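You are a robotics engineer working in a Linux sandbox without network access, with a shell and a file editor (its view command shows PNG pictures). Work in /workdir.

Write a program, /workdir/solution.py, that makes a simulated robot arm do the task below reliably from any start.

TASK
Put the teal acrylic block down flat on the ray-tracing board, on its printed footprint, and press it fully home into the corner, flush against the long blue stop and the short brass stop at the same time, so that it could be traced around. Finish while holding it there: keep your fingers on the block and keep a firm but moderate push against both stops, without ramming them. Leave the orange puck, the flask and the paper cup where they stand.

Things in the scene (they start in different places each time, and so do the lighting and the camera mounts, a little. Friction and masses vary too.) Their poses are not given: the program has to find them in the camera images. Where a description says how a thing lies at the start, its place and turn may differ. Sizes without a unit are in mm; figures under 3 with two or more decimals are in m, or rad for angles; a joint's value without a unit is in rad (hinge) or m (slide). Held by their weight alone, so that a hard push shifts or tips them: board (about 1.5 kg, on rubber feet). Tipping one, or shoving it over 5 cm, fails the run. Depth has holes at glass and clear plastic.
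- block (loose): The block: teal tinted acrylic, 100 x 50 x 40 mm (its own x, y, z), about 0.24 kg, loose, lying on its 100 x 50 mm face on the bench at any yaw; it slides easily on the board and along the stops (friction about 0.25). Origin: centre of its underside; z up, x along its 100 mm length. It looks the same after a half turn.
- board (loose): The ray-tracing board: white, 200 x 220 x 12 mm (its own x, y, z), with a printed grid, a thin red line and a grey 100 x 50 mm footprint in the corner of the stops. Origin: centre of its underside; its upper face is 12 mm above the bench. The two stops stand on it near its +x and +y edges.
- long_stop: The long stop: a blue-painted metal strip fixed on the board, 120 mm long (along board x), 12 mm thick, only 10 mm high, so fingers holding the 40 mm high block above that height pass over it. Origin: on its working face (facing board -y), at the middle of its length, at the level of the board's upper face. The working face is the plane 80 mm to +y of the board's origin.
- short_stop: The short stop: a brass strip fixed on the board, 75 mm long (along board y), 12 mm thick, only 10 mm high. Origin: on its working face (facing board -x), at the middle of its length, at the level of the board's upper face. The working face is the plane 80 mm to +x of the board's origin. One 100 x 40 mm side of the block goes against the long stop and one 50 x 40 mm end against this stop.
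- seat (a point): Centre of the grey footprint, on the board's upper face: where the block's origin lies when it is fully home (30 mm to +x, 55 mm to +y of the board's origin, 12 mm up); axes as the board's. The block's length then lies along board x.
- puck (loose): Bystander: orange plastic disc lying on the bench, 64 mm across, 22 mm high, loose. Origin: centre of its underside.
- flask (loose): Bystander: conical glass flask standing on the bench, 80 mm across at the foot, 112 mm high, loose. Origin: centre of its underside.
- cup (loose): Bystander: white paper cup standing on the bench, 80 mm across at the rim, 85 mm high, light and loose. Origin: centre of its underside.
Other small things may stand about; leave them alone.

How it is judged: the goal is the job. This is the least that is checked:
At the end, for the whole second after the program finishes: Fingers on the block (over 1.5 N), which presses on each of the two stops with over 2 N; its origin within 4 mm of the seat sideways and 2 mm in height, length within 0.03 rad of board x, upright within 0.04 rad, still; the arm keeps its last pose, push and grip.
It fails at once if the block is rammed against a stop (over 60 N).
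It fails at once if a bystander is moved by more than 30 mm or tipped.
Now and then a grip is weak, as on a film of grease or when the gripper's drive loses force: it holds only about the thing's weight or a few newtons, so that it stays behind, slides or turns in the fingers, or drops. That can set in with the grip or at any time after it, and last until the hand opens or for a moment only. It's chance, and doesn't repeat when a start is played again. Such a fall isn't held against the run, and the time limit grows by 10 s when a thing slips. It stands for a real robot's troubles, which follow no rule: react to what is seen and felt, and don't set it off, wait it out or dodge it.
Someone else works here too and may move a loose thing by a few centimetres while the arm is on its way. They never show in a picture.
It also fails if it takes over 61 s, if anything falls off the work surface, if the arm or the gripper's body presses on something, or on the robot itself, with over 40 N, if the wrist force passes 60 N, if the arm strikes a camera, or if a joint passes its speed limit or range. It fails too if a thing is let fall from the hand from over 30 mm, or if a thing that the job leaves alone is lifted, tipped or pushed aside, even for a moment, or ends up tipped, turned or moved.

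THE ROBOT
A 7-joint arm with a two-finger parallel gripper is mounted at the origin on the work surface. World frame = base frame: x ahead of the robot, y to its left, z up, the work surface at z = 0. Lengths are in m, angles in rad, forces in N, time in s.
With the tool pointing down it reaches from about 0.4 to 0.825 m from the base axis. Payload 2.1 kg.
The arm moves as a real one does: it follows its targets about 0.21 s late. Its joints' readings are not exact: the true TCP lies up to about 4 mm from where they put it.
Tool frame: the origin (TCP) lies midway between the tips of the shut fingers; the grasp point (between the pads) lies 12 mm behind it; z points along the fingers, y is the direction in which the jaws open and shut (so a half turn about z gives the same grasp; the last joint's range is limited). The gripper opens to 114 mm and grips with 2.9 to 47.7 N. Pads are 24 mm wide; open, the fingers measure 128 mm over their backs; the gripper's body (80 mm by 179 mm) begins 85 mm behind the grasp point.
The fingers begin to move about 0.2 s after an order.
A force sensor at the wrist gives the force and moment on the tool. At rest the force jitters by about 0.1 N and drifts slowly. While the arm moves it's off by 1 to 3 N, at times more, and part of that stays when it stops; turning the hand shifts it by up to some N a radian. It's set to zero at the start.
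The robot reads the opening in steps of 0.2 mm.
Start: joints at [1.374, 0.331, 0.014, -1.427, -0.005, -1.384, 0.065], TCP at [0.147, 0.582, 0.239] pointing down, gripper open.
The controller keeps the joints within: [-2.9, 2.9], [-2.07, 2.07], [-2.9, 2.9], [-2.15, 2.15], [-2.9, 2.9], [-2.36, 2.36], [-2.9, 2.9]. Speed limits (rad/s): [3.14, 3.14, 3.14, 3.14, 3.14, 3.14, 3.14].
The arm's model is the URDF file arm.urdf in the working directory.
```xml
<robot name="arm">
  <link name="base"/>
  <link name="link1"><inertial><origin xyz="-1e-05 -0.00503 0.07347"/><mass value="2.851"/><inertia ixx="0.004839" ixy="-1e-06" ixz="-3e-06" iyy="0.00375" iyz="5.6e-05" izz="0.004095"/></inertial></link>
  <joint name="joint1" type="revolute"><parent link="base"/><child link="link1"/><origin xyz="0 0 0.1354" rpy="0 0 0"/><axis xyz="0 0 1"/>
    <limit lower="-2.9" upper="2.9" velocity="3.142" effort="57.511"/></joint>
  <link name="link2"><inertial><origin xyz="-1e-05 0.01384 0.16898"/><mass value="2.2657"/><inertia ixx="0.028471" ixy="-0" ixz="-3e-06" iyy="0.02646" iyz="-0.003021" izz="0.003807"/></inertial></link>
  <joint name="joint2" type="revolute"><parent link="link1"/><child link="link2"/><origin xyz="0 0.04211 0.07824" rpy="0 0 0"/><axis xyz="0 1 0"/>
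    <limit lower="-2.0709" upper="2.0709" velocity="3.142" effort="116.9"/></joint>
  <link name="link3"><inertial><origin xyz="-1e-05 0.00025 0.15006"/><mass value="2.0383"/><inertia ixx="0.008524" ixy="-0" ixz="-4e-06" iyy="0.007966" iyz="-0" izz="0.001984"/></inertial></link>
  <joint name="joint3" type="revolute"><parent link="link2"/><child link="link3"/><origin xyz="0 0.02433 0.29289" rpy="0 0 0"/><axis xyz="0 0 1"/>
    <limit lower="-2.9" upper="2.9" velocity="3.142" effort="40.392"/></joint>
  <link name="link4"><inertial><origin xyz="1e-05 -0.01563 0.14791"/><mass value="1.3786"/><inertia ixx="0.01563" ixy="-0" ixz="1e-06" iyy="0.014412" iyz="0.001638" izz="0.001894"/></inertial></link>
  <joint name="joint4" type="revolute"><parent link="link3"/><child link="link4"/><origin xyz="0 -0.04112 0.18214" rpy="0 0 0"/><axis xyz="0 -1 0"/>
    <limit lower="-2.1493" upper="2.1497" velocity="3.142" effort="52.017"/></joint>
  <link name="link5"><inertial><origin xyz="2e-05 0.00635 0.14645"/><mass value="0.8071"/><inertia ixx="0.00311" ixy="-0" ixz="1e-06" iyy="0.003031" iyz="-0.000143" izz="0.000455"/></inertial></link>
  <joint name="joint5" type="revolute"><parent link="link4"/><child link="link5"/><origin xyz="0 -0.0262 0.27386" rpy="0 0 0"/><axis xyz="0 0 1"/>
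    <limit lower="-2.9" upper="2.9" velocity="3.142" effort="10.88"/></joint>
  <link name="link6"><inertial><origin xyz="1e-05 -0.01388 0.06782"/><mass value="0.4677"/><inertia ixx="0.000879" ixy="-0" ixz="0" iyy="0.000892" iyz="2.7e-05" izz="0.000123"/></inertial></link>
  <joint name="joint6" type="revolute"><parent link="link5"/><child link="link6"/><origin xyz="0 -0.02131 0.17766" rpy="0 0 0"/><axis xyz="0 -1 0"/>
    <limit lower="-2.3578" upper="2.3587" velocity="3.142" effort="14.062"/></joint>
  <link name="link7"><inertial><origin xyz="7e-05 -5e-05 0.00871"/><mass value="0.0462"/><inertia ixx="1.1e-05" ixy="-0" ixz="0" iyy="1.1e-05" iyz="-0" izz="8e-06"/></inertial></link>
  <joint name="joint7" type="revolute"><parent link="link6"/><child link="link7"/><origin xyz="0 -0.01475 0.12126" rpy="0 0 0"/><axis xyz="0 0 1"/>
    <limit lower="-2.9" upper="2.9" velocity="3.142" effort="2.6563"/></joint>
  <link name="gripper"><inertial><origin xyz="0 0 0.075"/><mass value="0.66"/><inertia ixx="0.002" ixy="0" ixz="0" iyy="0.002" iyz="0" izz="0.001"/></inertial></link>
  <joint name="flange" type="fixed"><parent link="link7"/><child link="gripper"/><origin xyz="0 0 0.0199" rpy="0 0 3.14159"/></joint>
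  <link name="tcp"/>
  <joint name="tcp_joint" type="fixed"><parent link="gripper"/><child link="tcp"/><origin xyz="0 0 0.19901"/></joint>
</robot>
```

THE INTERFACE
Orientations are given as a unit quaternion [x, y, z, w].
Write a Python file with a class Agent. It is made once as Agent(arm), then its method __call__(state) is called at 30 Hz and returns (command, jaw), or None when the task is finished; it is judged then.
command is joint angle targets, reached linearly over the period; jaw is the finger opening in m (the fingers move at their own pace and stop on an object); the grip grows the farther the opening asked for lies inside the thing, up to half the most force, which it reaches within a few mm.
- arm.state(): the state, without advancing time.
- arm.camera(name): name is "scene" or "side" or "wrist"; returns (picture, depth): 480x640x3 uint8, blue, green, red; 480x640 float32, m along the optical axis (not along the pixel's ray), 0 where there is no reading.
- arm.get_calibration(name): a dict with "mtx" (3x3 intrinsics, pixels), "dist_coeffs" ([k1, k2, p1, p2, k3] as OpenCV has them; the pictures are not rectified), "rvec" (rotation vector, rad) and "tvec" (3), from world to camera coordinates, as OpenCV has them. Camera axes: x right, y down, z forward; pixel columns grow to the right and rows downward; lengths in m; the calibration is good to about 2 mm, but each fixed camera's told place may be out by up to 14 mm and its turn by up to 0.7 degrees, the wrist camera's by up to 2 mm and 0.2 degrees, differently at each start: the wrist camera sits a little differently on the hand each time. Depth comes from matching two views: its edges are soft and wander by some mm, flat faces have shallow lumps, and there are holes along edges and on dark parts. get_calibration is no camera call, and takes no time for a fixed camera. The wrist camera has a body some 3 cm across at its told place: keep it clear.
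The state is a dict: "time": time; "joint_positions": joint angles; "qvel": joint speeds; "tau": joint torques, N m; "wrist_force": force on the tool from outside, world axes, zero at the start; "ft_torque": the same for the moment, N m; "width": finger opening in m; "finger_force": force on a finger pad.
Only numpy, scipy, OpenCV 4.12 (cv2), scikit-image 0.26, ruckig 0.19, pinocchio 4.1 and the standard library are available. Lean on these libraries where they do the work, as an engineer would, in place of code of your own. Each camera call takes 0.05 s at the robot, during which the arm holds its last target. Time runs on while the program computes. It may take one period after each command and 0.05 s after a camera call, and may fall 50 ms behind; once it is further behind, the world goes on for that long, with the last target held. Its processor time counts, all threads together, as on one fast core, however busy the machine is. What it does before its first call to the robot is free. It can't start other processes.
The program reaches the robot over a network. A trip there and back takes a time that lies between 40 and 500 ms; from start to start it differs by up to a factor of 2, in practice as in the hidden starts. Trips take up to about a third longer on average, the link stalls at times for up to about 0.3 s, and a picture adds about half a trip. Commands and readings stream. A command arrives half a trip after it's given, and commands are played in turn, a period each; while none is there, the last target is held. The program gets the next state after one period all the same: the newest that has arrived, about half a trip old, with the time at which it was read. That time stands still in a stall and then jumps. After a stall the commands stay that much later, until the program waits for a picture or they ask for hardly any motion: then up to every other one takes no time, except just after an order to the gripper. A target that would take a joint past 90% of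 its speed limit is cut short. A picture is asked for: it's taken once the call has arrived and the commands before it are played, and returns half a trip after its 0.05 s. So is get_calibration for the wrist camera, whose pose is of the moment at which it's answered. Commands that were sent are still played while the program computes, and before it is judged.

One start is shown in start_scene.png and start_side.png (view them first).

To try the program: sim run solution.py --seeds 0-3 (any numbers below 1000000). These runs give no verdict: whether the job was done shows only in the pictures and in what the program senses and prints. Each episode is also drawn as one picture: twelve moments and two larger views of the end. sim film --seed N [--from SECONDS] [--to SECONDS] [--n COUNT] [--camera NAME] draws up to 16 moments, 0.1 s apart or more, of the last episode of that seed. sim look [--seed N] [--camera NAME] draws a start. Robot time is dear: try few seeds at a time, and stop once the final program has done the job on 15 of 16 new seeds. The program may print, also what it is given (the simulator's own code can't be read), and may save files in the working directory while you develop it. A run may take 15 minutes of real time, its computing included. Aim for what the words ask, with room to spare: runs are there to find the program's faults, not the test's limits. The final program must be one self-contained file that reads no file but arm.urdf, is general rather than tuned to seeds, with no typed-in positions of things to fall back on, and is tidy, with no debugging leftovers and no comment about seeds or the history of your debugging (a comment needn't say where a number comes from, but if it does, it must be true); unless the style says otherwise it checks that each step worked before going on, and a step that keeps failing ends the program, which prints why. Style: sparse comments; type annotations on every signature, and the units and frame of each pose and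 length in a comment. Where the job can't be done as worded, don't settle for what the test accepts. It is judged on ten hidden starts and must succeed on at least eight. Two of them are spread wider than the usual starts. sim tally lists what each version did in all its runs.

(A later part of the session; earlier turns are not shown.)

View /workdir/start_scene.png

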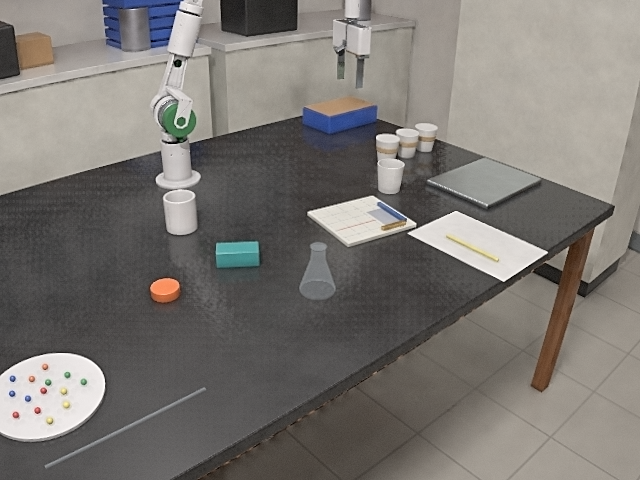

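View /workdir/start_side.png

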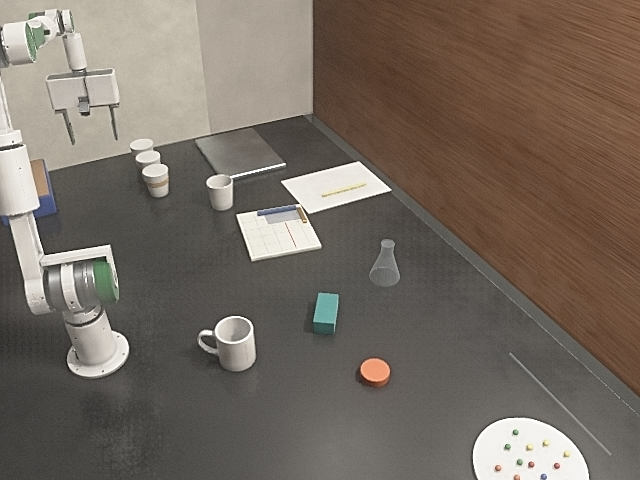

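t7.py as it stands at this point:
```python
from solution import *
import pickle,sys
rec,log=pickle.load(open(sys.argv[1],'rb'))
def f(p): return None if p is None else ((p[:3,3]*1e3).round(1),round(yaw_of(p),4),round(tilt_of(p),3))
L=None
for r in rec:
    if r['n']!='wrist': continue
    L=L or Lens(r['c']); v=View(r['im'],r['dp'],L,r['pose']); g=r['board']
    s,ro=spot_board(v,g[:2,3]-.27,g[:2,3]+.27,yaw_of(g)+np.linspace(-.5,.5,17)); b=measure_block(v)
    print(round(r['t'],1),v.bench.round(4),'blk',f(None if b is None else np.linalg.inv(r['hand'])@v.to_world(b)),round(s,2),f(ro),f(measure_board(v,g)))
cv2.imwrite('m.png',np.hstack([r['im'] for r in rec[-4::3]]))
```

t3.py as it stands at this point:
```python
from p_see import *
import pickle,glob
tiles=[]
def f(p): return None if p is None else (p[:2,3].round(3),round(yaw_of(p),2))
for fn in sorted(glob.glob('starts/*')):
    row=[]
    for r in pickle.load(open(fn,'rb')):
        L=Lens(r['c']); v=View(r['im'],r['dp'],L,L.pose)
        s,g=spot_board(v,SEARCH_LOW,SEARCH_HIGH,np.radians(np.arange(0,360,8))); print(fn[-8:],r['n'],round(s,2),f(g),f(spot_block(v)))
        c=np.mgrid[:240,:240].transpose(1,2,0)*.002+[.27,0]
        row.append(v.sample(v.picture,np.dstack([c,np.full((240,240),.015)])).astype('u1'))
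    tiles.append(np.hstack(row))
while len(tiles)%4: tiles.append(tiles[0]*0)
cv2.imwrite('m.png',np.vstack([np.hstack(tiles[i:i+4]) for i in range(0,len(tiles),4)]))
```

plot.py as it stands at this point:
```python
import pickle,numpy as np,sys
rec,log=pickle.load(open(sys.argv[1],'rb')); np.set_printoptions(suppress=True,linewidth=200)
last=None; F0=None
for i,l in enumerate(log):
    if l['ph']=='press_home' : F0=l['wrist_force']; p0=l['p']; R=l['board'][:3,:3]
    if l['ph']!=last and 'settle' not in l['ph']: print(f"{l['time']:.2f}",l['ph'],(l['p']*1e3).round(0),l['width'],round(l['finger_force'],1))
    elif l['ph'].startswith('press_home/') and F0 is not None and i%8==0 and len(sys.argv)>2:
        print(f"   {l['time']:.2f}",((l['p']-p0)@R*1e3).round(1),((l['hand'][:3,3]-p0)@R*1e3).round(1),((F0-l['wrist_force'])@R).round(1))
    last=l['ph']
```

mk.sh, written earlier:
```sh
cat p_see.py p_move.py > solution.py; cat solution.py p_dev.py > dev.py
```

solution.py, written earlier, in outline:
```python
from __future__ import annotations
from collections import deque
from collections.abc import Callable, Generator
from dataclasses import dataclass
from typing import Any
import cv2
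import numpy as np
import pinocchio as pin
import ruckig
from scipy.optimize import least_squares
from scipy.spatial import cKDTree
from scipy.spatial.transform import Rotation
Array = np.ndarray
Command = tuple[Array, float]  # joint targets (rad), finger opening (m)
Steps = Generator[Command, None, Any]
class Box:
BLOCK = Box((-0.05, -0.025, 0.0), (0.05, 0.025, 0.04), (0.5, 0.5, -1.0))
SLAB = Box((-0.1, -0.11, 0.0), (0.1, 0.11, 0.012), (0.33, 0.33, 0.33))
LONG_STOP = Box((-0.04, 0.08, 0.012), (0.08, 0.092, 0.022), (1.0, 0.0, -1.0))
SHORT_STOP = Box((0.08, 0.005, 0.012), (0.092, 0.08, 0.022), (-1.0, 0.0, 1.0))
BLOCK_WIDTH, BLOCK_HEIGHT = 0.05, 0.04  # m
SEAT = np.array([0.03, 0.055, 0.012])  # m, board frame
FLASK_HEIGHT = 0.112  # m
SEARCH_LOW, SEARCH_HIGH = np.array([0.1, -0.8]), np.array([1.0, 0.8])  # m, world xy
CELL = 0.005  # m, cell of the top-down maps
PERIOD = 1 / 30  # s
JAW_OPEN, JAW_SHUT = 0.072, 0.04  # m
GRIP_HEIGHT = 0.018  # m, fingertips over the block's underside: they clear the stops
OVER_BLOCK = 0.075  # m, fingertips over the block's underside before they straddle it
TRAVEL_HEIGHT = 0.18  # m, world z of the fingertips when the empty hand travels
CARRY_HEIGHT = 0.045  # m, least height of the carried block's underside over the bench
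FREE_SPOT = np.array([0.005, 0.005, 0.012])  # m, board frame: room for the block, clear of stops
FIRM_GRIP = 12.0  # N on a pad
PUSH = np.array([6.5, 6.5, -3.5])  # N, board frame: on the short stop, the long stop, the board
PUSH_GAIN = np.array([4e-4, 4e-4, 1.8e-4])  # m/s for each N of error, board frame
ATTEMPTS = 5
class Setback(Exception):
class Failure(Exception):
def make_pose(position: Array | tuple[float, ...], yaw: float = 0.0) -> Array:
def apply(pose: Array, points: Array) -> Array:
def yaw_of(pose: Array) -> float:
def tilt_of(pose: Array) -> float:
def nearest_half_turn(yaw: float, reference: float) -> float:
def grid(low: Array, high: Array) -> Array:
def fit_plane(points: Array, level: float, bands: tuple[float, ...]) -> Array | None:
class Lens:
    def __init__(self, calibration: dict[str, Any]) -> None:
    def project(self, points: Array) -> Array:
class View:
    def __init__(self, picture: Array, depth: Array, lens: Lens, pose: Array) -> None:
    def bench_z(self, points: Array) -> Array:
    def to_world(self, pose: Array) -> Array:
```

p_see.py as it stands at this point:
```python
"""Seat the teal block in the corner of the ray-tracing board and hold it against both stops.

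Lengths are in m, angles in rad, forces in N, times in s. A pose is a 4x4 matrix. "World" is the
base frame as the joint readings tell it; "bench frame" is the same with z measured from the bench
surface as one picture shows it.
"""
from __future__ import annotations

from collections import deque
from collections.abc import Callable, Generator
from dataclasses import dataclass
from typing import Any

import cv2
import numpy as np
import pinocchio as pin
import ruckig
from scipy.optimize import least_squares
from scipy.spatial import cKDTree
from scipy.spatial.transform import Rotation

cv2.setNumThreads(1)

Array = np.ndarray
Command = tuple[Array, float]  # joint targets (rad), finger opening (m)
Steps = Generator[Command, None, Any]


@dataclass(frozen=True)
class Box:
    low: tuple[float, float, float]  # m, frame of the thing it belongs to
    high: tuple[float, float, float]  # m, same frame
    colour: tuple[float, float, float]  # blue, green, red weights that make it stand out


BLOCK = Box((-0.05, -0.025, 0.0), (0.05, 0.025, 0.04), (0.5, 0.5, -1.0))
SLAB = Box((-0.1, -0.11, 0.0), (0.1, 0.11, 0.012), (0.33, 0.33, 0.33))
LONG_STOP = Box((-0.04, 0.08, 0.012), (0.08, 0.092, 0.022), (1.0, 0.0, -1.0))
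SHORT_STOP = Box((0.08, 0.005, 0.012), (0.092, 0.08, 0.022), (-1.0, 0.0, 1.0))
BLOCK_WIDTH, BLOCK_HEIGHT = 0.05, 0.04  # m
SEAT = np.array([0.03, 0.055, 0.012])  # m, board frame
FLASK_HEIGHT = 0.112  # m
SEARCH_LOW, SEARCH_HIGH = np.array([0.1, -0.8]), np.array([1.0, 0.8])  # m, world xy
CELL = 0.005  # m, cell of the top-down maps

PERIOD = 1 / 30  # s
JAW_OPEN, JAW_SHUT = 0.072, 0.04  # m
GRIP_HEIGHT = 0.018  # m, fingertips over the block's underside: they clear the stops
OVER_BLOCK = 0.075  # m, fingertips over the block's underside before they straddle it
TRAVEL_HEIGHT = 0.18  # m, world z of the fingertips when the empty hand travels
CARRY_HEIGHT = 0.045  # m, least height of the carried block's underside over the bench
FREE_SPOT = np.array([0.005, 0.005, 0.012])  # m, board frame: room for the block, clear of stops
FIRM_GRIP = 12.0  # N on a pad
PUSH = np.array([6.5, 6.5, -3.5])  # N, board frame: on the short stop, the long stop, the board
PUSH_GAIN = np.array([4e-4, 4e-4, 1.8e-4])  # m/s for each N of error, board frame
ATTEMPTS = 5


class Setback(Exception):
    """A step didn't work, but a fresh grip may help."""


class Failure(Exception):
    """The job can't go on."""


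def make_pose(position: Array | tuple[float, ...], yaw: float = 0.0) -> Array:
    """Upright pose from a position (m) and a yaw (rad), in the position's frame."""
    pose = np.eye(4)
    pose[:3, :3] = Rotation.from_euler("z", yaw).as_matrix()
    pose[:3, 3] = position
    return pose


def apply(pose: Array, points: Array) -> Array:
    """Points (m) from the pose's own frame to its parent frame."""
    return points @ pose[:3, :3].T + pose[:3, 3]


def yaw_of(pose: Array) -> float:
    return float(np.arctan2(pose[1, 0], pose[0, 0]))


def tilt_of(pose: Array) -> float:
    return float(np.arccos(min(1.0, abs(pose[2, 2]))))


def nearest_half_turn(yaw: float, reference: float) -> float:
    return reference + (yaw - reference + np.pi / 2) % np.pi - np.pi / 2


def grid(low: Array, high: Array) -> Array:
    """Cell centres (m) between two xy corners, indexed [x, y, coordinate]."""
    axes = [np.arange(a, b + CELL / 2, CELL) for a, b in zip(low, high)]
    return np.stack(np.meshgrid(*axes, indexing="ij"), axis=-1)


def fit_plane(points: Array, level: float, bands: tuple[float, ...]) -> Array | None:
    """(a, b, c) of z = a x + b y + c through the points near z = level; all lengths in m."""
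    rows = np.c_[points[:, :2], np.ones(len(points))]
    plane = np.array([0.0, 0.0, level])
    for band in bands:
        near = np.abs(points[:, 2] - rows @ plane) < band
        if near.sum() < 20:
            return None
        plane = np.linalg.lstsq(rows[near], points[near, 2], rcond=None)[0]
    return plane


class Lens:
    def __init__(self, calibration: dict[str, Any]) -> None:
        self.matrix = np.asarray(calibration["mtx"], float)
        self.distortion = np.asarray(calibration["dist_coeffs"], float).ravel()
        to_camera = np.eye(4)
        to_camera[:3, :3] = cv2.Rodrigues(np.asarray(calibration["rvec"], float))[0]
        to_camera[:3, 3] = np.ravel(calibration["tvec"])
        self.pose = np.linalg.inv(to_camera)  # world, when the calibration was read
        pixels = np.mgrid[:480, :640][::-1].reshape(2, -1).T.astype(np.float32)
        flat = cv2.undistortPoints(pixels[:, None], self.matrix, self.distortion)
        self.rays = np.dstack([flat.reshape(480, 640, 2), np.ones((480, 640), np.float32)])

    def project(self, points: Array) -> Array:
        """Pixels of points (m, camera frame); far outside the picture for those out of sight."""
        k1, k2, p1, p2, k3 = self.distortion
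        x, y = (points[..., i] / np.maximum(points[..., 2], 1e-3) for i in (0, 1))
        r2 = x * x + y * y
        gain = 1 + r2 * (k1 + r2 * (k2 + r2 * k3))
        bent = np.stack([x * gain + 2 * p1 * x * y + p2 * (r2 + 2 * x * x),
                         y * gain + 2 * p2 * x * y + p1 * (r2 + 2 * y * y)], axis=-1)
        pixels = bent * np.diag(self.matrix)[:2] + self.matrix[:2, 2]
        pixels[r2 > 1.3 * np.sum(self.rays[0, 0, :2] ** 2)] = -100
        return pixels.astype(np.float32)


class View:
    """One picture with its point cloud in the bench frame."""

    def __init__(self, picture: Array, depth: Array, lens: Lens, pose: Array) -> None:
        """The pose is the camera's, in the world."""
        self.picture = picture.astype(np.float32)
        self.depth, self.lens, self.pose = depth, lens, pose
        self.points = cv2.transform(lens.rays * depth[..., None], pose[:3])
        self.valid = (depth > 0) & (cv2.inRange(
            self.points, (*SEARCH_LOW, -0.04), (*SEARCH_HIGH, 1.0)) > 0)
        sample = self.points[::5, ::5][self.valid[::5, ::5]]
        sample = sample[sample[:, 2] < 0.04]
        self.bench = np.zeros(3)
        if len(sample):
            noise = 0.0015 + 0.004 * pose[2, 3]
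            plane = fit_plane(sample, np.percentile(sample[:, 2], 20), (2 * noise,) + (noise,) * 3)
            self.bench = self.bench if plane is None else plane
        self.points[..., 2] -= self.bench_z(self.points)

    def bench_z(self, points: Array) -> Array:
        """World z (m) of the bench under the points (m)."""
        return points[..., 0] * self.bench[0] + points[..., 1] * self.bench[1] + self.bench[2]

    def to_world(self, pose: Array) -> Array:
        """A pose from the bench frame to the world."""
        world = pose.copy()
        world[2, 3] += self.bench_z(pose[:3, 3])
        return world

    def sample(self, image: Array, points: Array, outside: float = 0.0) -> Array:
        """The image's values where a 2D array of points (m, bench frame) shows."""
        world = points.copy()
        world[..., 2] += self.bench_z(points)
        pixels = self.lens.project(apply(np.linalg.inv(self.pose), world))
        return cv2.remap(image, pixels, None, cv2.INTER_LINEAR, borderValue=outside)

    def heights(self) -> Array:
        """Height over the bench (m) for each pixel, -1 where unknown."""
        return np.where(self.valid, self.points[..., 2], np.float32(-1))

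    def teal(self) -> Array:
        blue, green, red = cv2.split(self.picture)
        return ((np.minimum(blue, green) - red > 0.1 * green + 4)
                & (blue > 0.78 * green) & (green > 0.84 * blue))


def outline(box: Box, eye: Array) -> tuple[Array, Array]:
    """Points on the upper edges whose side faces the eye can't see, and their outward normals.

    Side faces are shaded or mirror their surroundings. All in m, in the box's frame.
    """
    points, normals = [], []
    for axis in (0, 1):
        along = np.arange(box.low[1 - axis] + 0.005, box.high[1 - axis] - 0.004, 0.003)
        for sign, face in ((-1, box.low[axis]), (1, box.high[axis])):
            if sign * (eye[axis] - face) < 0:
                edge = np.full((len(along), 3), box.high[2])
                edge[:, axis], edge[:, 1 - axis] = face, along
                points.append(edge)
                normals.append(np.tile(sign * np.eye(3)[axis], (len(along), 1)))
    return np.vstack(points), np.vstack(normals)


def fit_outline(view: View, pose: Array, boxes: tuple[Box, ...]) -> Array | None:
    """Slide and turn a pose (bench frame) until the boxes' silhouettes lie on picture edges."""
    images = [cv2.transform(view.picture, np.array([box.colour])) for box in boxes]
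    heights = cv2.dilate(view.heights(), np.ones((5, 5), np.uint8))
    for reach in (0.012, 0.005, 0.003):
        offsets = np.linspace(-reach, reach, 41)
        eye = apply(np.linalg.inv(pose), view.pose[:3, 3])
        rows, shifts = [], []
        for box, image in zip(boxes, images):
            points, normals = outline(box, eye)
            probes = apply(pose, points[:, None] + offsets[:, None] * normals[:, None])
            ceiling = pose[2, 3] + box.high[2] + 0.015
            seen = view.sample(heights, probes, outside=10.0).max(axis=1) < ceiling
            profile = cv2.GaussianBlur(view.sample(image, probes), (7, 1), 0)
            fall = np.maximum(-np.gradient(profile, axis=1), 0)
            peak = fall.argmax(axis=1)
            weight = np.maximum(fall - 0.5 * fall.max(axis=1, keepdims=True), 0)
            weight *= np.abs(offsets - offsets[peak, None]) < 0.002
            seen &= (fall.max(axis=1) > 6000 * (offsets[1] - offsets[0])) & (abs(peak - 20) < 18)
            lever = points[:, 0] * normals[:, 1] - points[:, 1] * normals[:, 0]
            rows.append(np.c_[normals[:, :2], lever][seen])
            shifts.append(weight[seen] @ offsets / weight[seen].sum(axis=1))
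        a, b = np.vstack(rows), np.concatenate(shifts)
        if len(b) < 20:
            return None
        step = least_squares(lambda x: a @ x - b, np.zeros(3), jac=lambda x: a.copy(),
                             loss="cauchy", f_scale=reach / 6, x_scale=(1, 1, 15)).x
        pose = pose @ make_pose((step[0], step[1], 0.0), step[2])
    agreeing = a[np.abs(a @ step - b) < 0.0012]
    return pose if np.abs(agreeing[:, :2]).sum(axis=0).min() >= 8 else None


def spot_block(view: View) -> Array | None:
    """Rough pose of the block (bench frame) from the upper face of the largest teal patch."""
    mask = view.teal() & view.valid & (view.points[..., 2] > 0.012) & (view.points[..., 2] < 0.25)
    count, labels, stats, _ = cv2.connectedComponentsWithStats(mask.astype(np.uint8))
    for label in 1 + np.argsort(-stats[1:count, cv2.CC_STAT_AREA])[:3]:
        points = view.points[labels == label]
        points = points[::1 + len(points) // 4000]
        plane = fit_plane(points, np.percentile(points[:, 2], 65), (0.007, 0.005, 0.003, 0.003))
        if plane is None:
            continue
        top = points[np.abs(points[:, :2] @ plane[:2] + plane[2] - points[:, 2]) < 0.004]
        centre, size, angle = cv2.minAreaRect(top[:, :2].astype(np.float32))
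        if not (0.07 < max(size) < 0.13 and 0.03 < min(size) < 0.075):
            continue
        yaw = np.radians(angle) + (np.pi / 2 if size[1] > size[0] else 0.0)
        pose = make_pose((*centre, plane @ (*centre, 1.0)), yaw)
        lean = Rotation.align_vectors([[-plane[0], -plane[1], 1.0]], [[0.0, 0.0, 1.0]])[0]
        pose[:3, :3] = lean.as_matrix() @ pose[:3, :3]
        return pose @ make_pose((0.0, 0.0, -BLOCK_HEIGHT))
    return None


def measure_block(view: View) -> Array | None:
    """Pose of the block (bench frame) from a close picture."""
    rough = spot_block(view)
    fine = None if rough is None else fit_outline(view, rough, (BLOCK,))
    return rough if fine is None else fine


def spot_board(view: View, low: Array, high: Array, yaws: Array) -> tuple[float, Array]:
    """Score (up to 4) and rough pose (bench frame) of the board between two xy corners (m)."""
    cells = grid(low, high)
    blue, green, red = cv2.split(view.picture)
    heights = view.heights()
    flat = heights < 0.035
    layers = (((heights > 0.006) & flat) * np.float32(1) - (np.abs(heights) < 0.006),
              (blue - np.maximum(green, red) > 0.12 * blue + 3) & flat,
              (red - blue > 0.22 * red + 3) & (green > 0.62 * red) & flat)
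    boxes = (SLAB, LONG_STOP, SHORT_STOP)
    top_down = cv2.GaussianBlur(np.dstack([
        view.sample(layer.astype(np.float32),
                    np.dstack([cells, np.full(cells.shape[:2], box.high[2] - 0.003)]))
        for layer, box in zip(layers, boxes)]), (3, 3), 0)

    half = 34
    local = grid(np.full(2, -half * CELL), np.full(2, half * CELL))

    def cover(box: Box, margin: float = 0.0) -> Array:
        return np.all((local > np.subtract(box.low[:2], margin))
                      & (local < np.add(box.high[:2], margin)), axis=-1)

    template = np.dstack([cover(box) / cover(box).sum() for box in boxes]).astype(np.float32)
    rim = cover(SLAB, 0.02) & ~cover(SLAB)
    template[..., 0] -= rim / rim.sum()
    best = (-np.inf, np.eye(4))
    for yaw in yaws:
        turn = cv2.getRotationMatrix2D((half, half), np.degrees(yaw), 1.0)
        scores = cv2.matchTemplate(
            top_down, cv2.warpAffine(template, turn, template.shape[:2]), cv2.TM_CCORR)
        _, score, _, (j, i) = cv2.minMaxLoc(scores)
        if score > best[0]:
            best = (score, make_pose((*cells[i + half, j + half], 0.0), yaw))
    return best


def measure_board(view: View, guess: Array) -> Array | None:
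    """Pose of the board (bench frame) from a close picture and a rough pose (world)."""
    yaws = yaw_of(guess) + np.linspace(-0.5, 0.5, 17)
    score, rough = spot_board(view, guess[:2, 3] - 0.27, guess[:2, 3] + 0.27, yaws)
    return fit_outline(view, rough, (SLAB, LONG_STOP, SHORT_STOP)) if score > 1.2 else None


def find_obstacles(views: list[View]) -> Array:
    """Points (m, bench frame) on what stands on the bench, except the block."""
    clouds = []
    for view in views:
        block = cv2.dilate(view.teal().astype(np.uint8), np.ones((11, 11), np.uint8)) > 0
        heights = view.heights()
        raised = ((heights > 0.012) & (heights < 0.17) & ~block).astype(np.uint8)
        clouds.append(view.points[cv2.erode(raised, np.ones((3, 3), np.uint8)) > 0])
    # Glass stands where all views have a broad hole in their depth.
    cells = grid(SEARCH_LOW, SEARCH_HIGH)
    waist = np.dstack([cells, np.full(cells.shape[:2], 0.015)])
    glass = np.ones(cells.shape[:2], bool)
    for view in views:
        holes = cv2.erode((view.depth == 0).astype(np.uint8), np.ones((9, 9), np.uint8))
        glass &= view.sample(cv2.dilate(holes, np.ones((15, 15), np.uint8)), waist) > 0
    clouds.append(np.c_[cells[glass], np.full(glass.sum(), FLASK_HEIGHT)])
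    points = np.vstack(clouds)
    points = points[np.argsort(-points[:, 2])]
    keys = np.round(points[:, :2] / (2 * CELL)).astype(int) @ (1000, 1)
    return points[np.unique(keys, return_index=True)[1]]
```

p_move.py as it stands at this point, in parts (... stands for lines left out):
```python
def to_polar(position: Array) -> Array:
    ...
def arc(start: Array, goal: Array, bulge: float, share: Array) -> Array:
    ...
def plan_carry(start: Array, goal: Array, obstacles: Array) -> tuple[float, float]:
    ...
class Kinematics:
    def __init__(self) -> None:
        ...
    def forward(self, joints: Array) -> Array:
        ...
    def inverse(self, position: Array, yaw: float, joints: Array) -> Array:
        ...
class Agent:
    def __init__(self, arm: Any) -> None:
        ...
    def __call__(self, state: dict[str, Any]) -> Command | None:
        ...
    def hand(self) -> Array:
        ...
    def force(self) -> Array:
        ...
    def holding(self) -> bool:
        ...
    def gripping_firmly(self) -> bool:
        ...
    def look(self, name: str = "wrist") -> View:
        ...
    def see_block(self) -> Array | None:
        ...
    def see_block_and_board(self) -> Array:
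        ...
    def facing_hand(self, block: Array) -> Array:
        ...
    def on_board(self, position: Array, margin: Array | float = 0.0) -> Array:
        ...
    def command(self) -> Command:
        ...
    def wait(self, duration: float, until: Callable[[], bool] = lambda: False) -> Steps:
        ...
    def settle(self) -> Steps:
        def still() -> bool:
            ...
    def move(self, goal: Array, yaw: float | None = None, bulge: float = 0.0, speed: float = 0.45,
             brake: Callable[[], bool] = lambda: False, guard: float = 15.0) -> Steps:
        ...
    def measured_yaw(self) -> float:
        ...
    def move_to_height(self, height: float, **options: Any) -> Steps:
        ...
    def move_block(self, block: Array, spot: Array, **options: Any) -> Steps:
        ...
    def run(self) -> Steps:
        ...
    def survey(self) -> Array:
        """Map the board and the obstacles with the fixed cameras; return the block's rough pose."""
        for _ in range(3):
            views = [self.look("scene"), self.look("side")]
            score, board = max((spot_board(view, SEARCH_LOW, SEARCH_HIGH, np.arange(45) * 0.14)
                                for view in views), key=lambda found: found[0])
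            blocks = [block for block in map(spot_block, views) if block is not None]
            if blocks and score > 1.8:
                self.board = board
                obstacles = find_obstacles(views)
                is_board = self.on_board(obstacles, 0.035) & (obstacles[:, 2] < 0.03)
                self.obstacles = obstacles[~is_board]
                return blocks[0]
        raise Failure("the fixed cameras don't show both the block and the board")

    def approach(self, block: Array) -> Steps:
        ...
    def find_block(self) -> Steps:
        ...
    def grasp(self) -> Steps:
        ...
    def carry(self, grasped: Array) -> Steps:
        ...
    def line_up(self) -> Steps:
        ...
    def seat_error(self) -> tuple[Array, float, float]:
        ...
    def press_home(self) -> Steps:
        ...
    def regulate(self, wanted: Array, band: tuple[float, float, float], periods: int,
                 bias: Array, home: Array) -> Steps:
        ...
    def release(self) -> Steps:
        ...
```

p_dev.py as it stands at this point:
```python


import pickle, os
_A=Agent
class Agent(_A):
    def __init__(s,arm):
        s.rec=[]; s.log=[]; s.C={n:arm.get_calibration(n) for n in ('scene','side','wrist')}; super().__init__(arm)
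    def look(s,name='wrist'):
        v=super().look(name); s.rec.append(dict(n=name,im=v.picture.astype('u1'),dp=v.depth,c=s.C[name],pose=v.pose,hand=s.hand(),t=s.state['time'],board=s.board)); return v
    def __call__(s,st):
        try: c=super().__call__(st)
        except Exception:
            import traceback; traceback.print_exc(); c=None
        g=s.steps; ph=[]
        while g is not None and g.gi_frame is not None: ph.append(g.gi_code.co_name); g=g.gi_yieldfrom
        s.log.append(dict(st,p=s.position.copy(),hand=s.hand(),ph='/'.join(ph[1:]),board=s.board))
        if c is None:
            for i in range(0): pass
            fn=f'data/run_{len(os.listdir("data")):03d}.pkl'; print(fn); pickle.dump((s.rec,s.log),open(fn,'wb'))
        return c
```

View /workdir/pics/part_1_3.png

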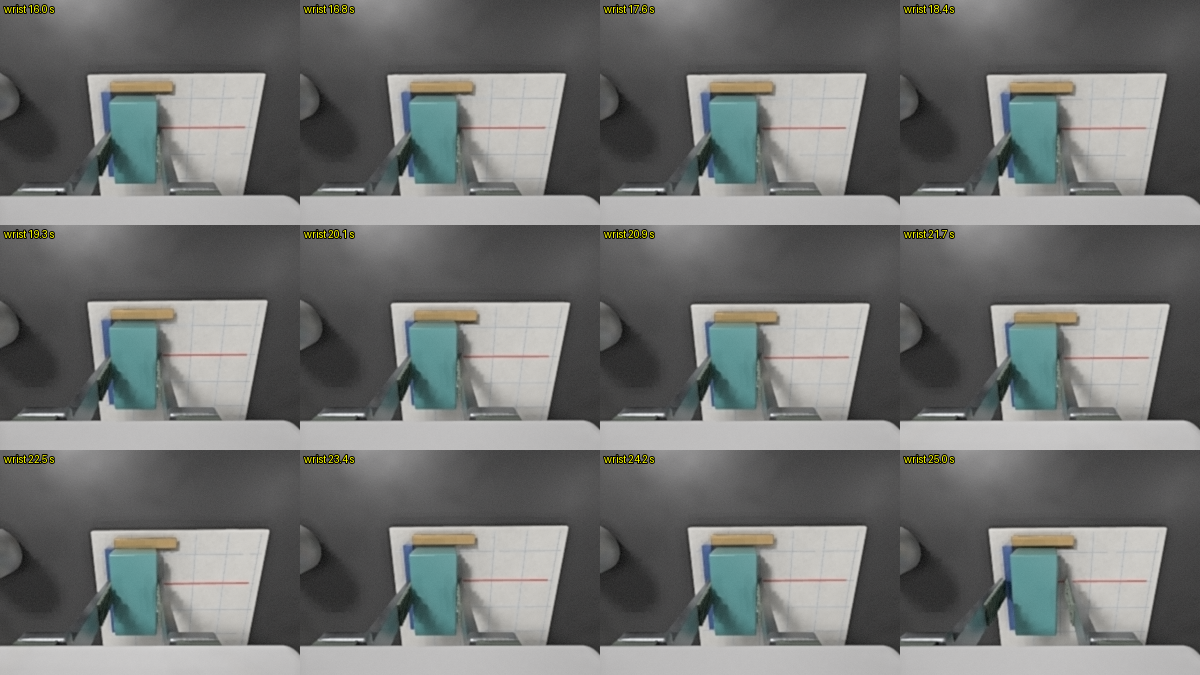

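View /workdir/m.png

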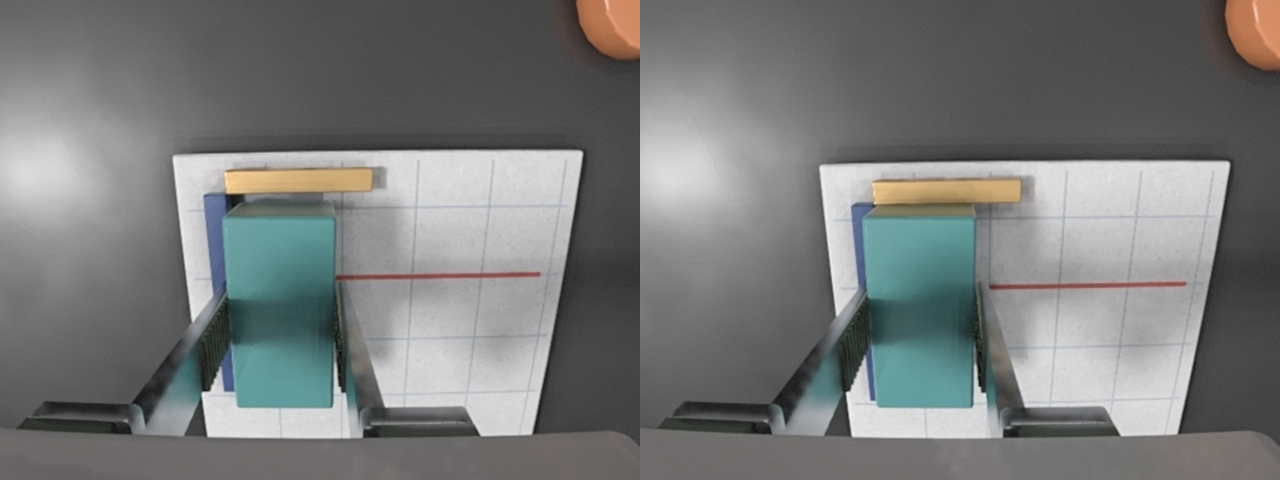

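```bash
cd /workdir; python3 - <<'E'
s=open('p_see.py').read()
s=s.replace("for reach in (0.012, 0.005, 0.003):","for reach in (0.016, 0.009, 0.005, 0.003):")
s=s.replace("template[..., 0] -= rim / rim.sum()","template[..., 0] -= rim / rim.sum()\n    template[..., 1:] *= 0.4").replace("Score (up to 4)","Score (up to 2.8)").replace("if score > 1.2 else","if score > 0.7 else")
s=s.replace("(fall.max(axis=1) > 6000 * (offsets[1] - offsets[0]))","(fall.max(axis=1) > 4000 * (offsets[1] - offsets[0]))")
open('p_see.py','w').write(s)
s=open('p_move.py').read(); s=s.replace("score > 1.8","score > 1.3"); open('p_move.py','w').write(s)
s=open('p_dev.py').read(); s=s.replace("        if c is None:\n            for i in range(0): pass","        if st['time']>CUT: c=None\n        if c is None:").replace("_A=Agent","_A=Agent; CUT=28"); open('p_dev.py','w').write(s)
E
sh mk.sh; python3 t7.py data/run_003.pkl | sed 's/array//g' | tail -6; sed -i 's/from p_see/from solution/' t3.py; python3 t3.py | awk '{print $2,$3}' | tr '\n' ' '; sim run dev.py --seeds 3; python3 plot.py data/run_004.pkl 1; python3 t7.py data/run_004.pkl | sed 's/array//g'
```

```text
17.4 [-0.0053 -0.0079 -0.0002] blk (([  0.3,  -0.8, -17.6]), -3.1359, 0.006) 1.8 (([425., 100.,   0.]), -0.3407, 0.0) (([423.5,  97.2,   0. ]), -0.3284, 0.0)
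19.3 [-0.0046 -0.0075 -0.    ] blk (([  0.7,  -0.2, -17.7]), -3.1251, 0.006) 1.42 (([428.5,  97.2,   0. ]), -0.3284, 0.0) (([424. ,  97.4,   0. ]), -0.3288, 0.0)
20.5 [-0.0041 -0.0072 -0.0003] blk (([  0.7,  -0.9, -17.7]), -3.1292, 0.006) 1.45 (([429. ,  97.4,   0. ]), -0.3288, 0.0) (([424.1,  97.5,   0. ]), -0.329, 0.0)
30.2 [-0.0045 -0.0075  0.0001] blk (([  0.7,   0.3, -17.7]), 3.1356, 0.003) 1.39 (([429.1,  97.5,   0. ]), -0.2665, 0.0) None
30.4 [-0.0046 -0.0076  0.0001] blk (([  0.7,   0.3, -17.7]), 3.1353, 0.003) 1.4 (([429.1,  97.5,   0. ]), -0.2665, 0.0) None
30.5 [-0.0046 -0.0075  0.0001] blk (([  0.7,   0.4, -17.7]), 3.1345, 0.004) 1.4 (([429.1,  97.5,   0. ]), -0.2665, 0.0) None
scene 1.77 side 1.7 scene 1.67 side 1.75 scene 1.8 side 1.85 scene 2.01 side 1.87 scene 1.99 side 1.73 scene 1.74 side 1.96 scene 1.77 side 1.85 scene 1.98 side 1.78 scene 1.8 side 1.89 scene 1.72 side 1.86 scene 1.88 side 1.34 scene 2.08 side 1.89 scene 2.08 side 1.7 scene 2.05 side 1.93 seed 3: ran (29.38 s, 0.88 s of it while the program computed)
  peaks (forces smoothed over 0.04 s; joint_speed as a share of its limit): {'wrist_N': 8.38, 'joint_speed': 0.31}; upsets: ['block was moved 25 mm at 3.7 s']
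  printed:
    27.4 s: the hand went past the seat: the block or the board is sliding
    data/run_004.pkl
seed 3 drawn, picture: /workdir/pics/film_20_3.png
1 run
0.12 approach/move [144. 583. 238.] 0.113471 0.0
4.75 grasp/move [ 556. -319.  180.] 0.071997 0.0
6.31 grasp/move [ 544. -299.   73.] 0.071997 0.0
7.83 grasp/wait [ 545. -298.   16.] 0.071997 0.0
8.62 carry/move_to_height/move [ 545. -298.   16.] 0.049862 23.8
9.85 carry/move [ 545. -298.   67.] 0.049862 23.8
13.00 line_up/move_block/move [410. 250.  67.] 0.049862 23.8
14.72 line_up/move_block/move [416. 291.  45.] 0.049862 23.8
16.01 press_home [416. 291.  31.] 0.049862 23.8
16.48 press_home/regulate [416. 291.  31.] 0.049862 23.8
   16.75 [ 0.   0.  -0.5] [ 0.  -0.  -0.1] [0.1 0.1 0.2]
   17.02 [ 0.   0.  -0.9] [ 0.  -0.  -0.5] [ 0.1 -0.2 -0. ]
   17.28 [ 0.   0.  -1.3] [ 0.  -0.  -0.9] [-0.1 -0.1  0.3]
   17.55 [ 0.   0.  -1.8] [ 0.  -0.  -1.3] [ 0.1 -0.3  0.1]
   17.82 [ 0.   0.  -2.2] [ 0.  -0.  -1.7] [-0.1 -0.5 -0. ]
   18.08 [ 0.   0.  -2.5] [ 0.  -0.  -1.9] [ 0.1 -0.5 -1.4]
   18.35 [ 0.7  0.7 -2.6] [ 0.2  0.  -2. ] [ 0.5 -0.1 -4.5]
   18.62 [ 1.3  1.4 -2.4] [ 0.2  0.  -2.1] [  1.5  -0.3 -10.4]
   18.88 [ 1.8  2.1 -2.1] [ 0.7  0.1 -2.1] [ 1.6 -0.1 -9.8]
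   19.15 [ 2.3  2.8 -1.8] [ 1.2  0.3 -2.1] [ 1.6  0.2 -8.7]
   19.42 [ 2.8  3.4 -1.5] [ 1.8  0.5 -2.1] [ 1.5  0.7 -8.2]
   19.68 [ 3.3  4.  -1.4] [ 2.9  1.3 -2.1] [ 0.7  0.4 -6. ]
   19.95 [ 4.   4.7 -1.3] [ 3.8  2.1 -2. ] [ 0.4  0.4 -3.5]
   20.22 [ 4.6  5.4 -1.3] [ 3.8  3.9 -1.9] [ 0.2  0.1 -1.2]
   20.48 [ 5.3  6.  -1.5] [ 4.   4.7 -1.8] [ 0.6  0.4 -0.3]
   20.75 [ 5.9  6.6 -1.6] [ 4.8  4.7 -1.8] [ 1.   1.9 -0.5]
   21.02 [ 6.5  7.1 -1.8] [ 5.6  4.8 -1.9] [ 1.7  2.2 -0.6]
   21.28 [ 6.9  7.5 -1.9] [ 5.6  4.8 -1.9] [ 4.   3.8 -3.2]
   21.55 [ 7.2  7.7 -1.8] [ 5.6  4.8 -1.9] [ 5.   4.2 -4.5]
   21.82 [ 7.3  8.  -1.8] [ 5.6  4.8 -1.9] [ 5.3  4.2 -5. ]
   22.08 [ 7.4  8.2 -1.7] [ 5.6  4.8 -1.9] [ 5.6  4.6 -4.9]
   22.35 [ 7.5  8.4 -1.6] [ 5.6  4.8 -1.9] [ 5.7  4.5 -5.1]
   22.62 [ 7.6  8.6 -1.6] [ 5.6  4.8 -1.9] [ 5.7  4.6 -5. ]
   22.88 [ 7.7  8.8 -1.5] [ 5.6  4.8 -1.9] [ 5.9  4.7 -4.8]
   23.15 [ 7.7  9.  -1.4] [ 5.6  4.8 -1.9] [ 5.8  4.7 -4.6]
   23.42 [ 7.8  9.2 -1.4] [ 5.6  4.8 -1.9] [ 5.9  4.8 -4.7]
   23.68 [ 7.9  9.3 -1.3] [ 5.6  4.8 -1.9] [ 5.9  4.9 -4.5]
   23.95 [ 7.9  9.5 -1.3] [ 5.6  4.9 -1.9] [ 6.2  4.8 -4.7]
   24.22 [ 8.   9.7 -1.2] [ 5.6  4.9 -1.9] [ 6.3  5.  -4.4]
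   24.48 [ 8.1  9.9 -1.2] [ 6.4  5.3 -1.9] [ 4.7  3.9 -2.8]
   24.75 [ 8.3 10.2 -1.3] [ 6.4  5.3 -1.9] [ 5.5  4.2 -3.7]
   25.02 [ 8.4 10.4 -1.2] [ 6.4  5.3 -1.9] [ 6.   4.2 -4. ]
   25.28 [ 8.4 10.7 -1.2] [ 6.4  5.3 -1.9] [ 6.2  4.4 -4. ]
   25.55 [ 8.5 10.9 -1.2] [ 6.4  5.3 -1.9] [ 6.3  4.5 -4.3]
   25.82 [ 8.5 11.1 -1.1] [ 6.4  5.3 -1.9] [ 6.3  4.8 -4.1]
25.92 press_home/move [424. 302.  30.] 0.049862 23.8
   26.08 [ 6.8  8.1 -1. ] [ 7.2  5.8 -1.9] [ 4.8  4.  -2.3]
   26.35 [ 3.2  1.8 -0.8] [ 7.2  5.8 -1.9] [ 3.4  3.2 -1.6]
   26.62 [ 3.2  1.8 -0.8] [ 5.3  5.7 -0.8] [-0.9  1.5  0. ]
   26.88 [ 3.2  1.8 -0.8] [ 2.9  5.4 -0.7] [-0.4 -0.1  0.2]
   27.15 [ 3.2  1.8 -0.8] [ 2.7  3.7 -0.8] [-0.2 -0.1  0.4]
27.38 release [419. 293.  30.] 0.049862 23.8
27.70 release/wait [419. 293.  29.] 0.049862 23.8
4.9 [-0.0081 -0.0012  0.0025] blk (([   5.6,   22.3, -181.7]), -0.0939, 0.003) 0.05 (([470., 145.,   0.]), -0.5, 0.0) None
6.4 [-0.0079 -0.0012  0.0022] blk (([  1.1,   0.2, -75.6]), 0.0007, 0.002) 0.0 (([305., 145.,   0.]), -0.5, 0.0) None
8.0 [-0.0079 -0.001   0.0023] blk (([  0.4,  -0.1, -18.2]), 0.0019, 0.002) 0.0 (([305., 145.,   0.]), -0.5, 0.0) None
10.0 [-0.008  -0.0012  0.0025] blk (([  0.4,  -0.7, -17.8]), 0.005, 0.0) 0.0 (([305., 145.,   0.]), -0.5, 0.0) None
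13.1 [-0.0034 -0.0055  0.0015] blk (([  0.5,  -0.7, -17.7]), -3.1383, 0.007) 1.72 (([395., 240.,   0.]), 0.0625, 0.0) (([393.8, 238.1,   0. ]), 0.0634, 0.0)
14.8 [-0.0032 -0.0059  0.0018] blk (([  0.5,   0.7, -17.7]), 0.0001, 0.01) 1.42 (([398.8, 238.1,   0. ]), 0.1259, 0.0) (([394. , 238.9,   0. ]), 0.0632, 0.0)
16.1 [-0.0028 -0.0054  0.0014] blk (([  0.5,  -0.6, -17.7]), 0.0064, 0.007) 1.44 (([399. , 238.9,   0. ]), 0.1257, 0.0) (([393.8, 238.9,   0. ]), 0.0567, 0.0)
27.5 [-0.0029 -0.0056  0.0016] blk (([  0.5,  -0.5, -17.7]), 0.0063, 0.009) 1.43 (([398.8, 243.9,   0. ]), 0.0567, 0.0) (([395. , 239.9,   0. ]), 0.0521, 0.0)
```

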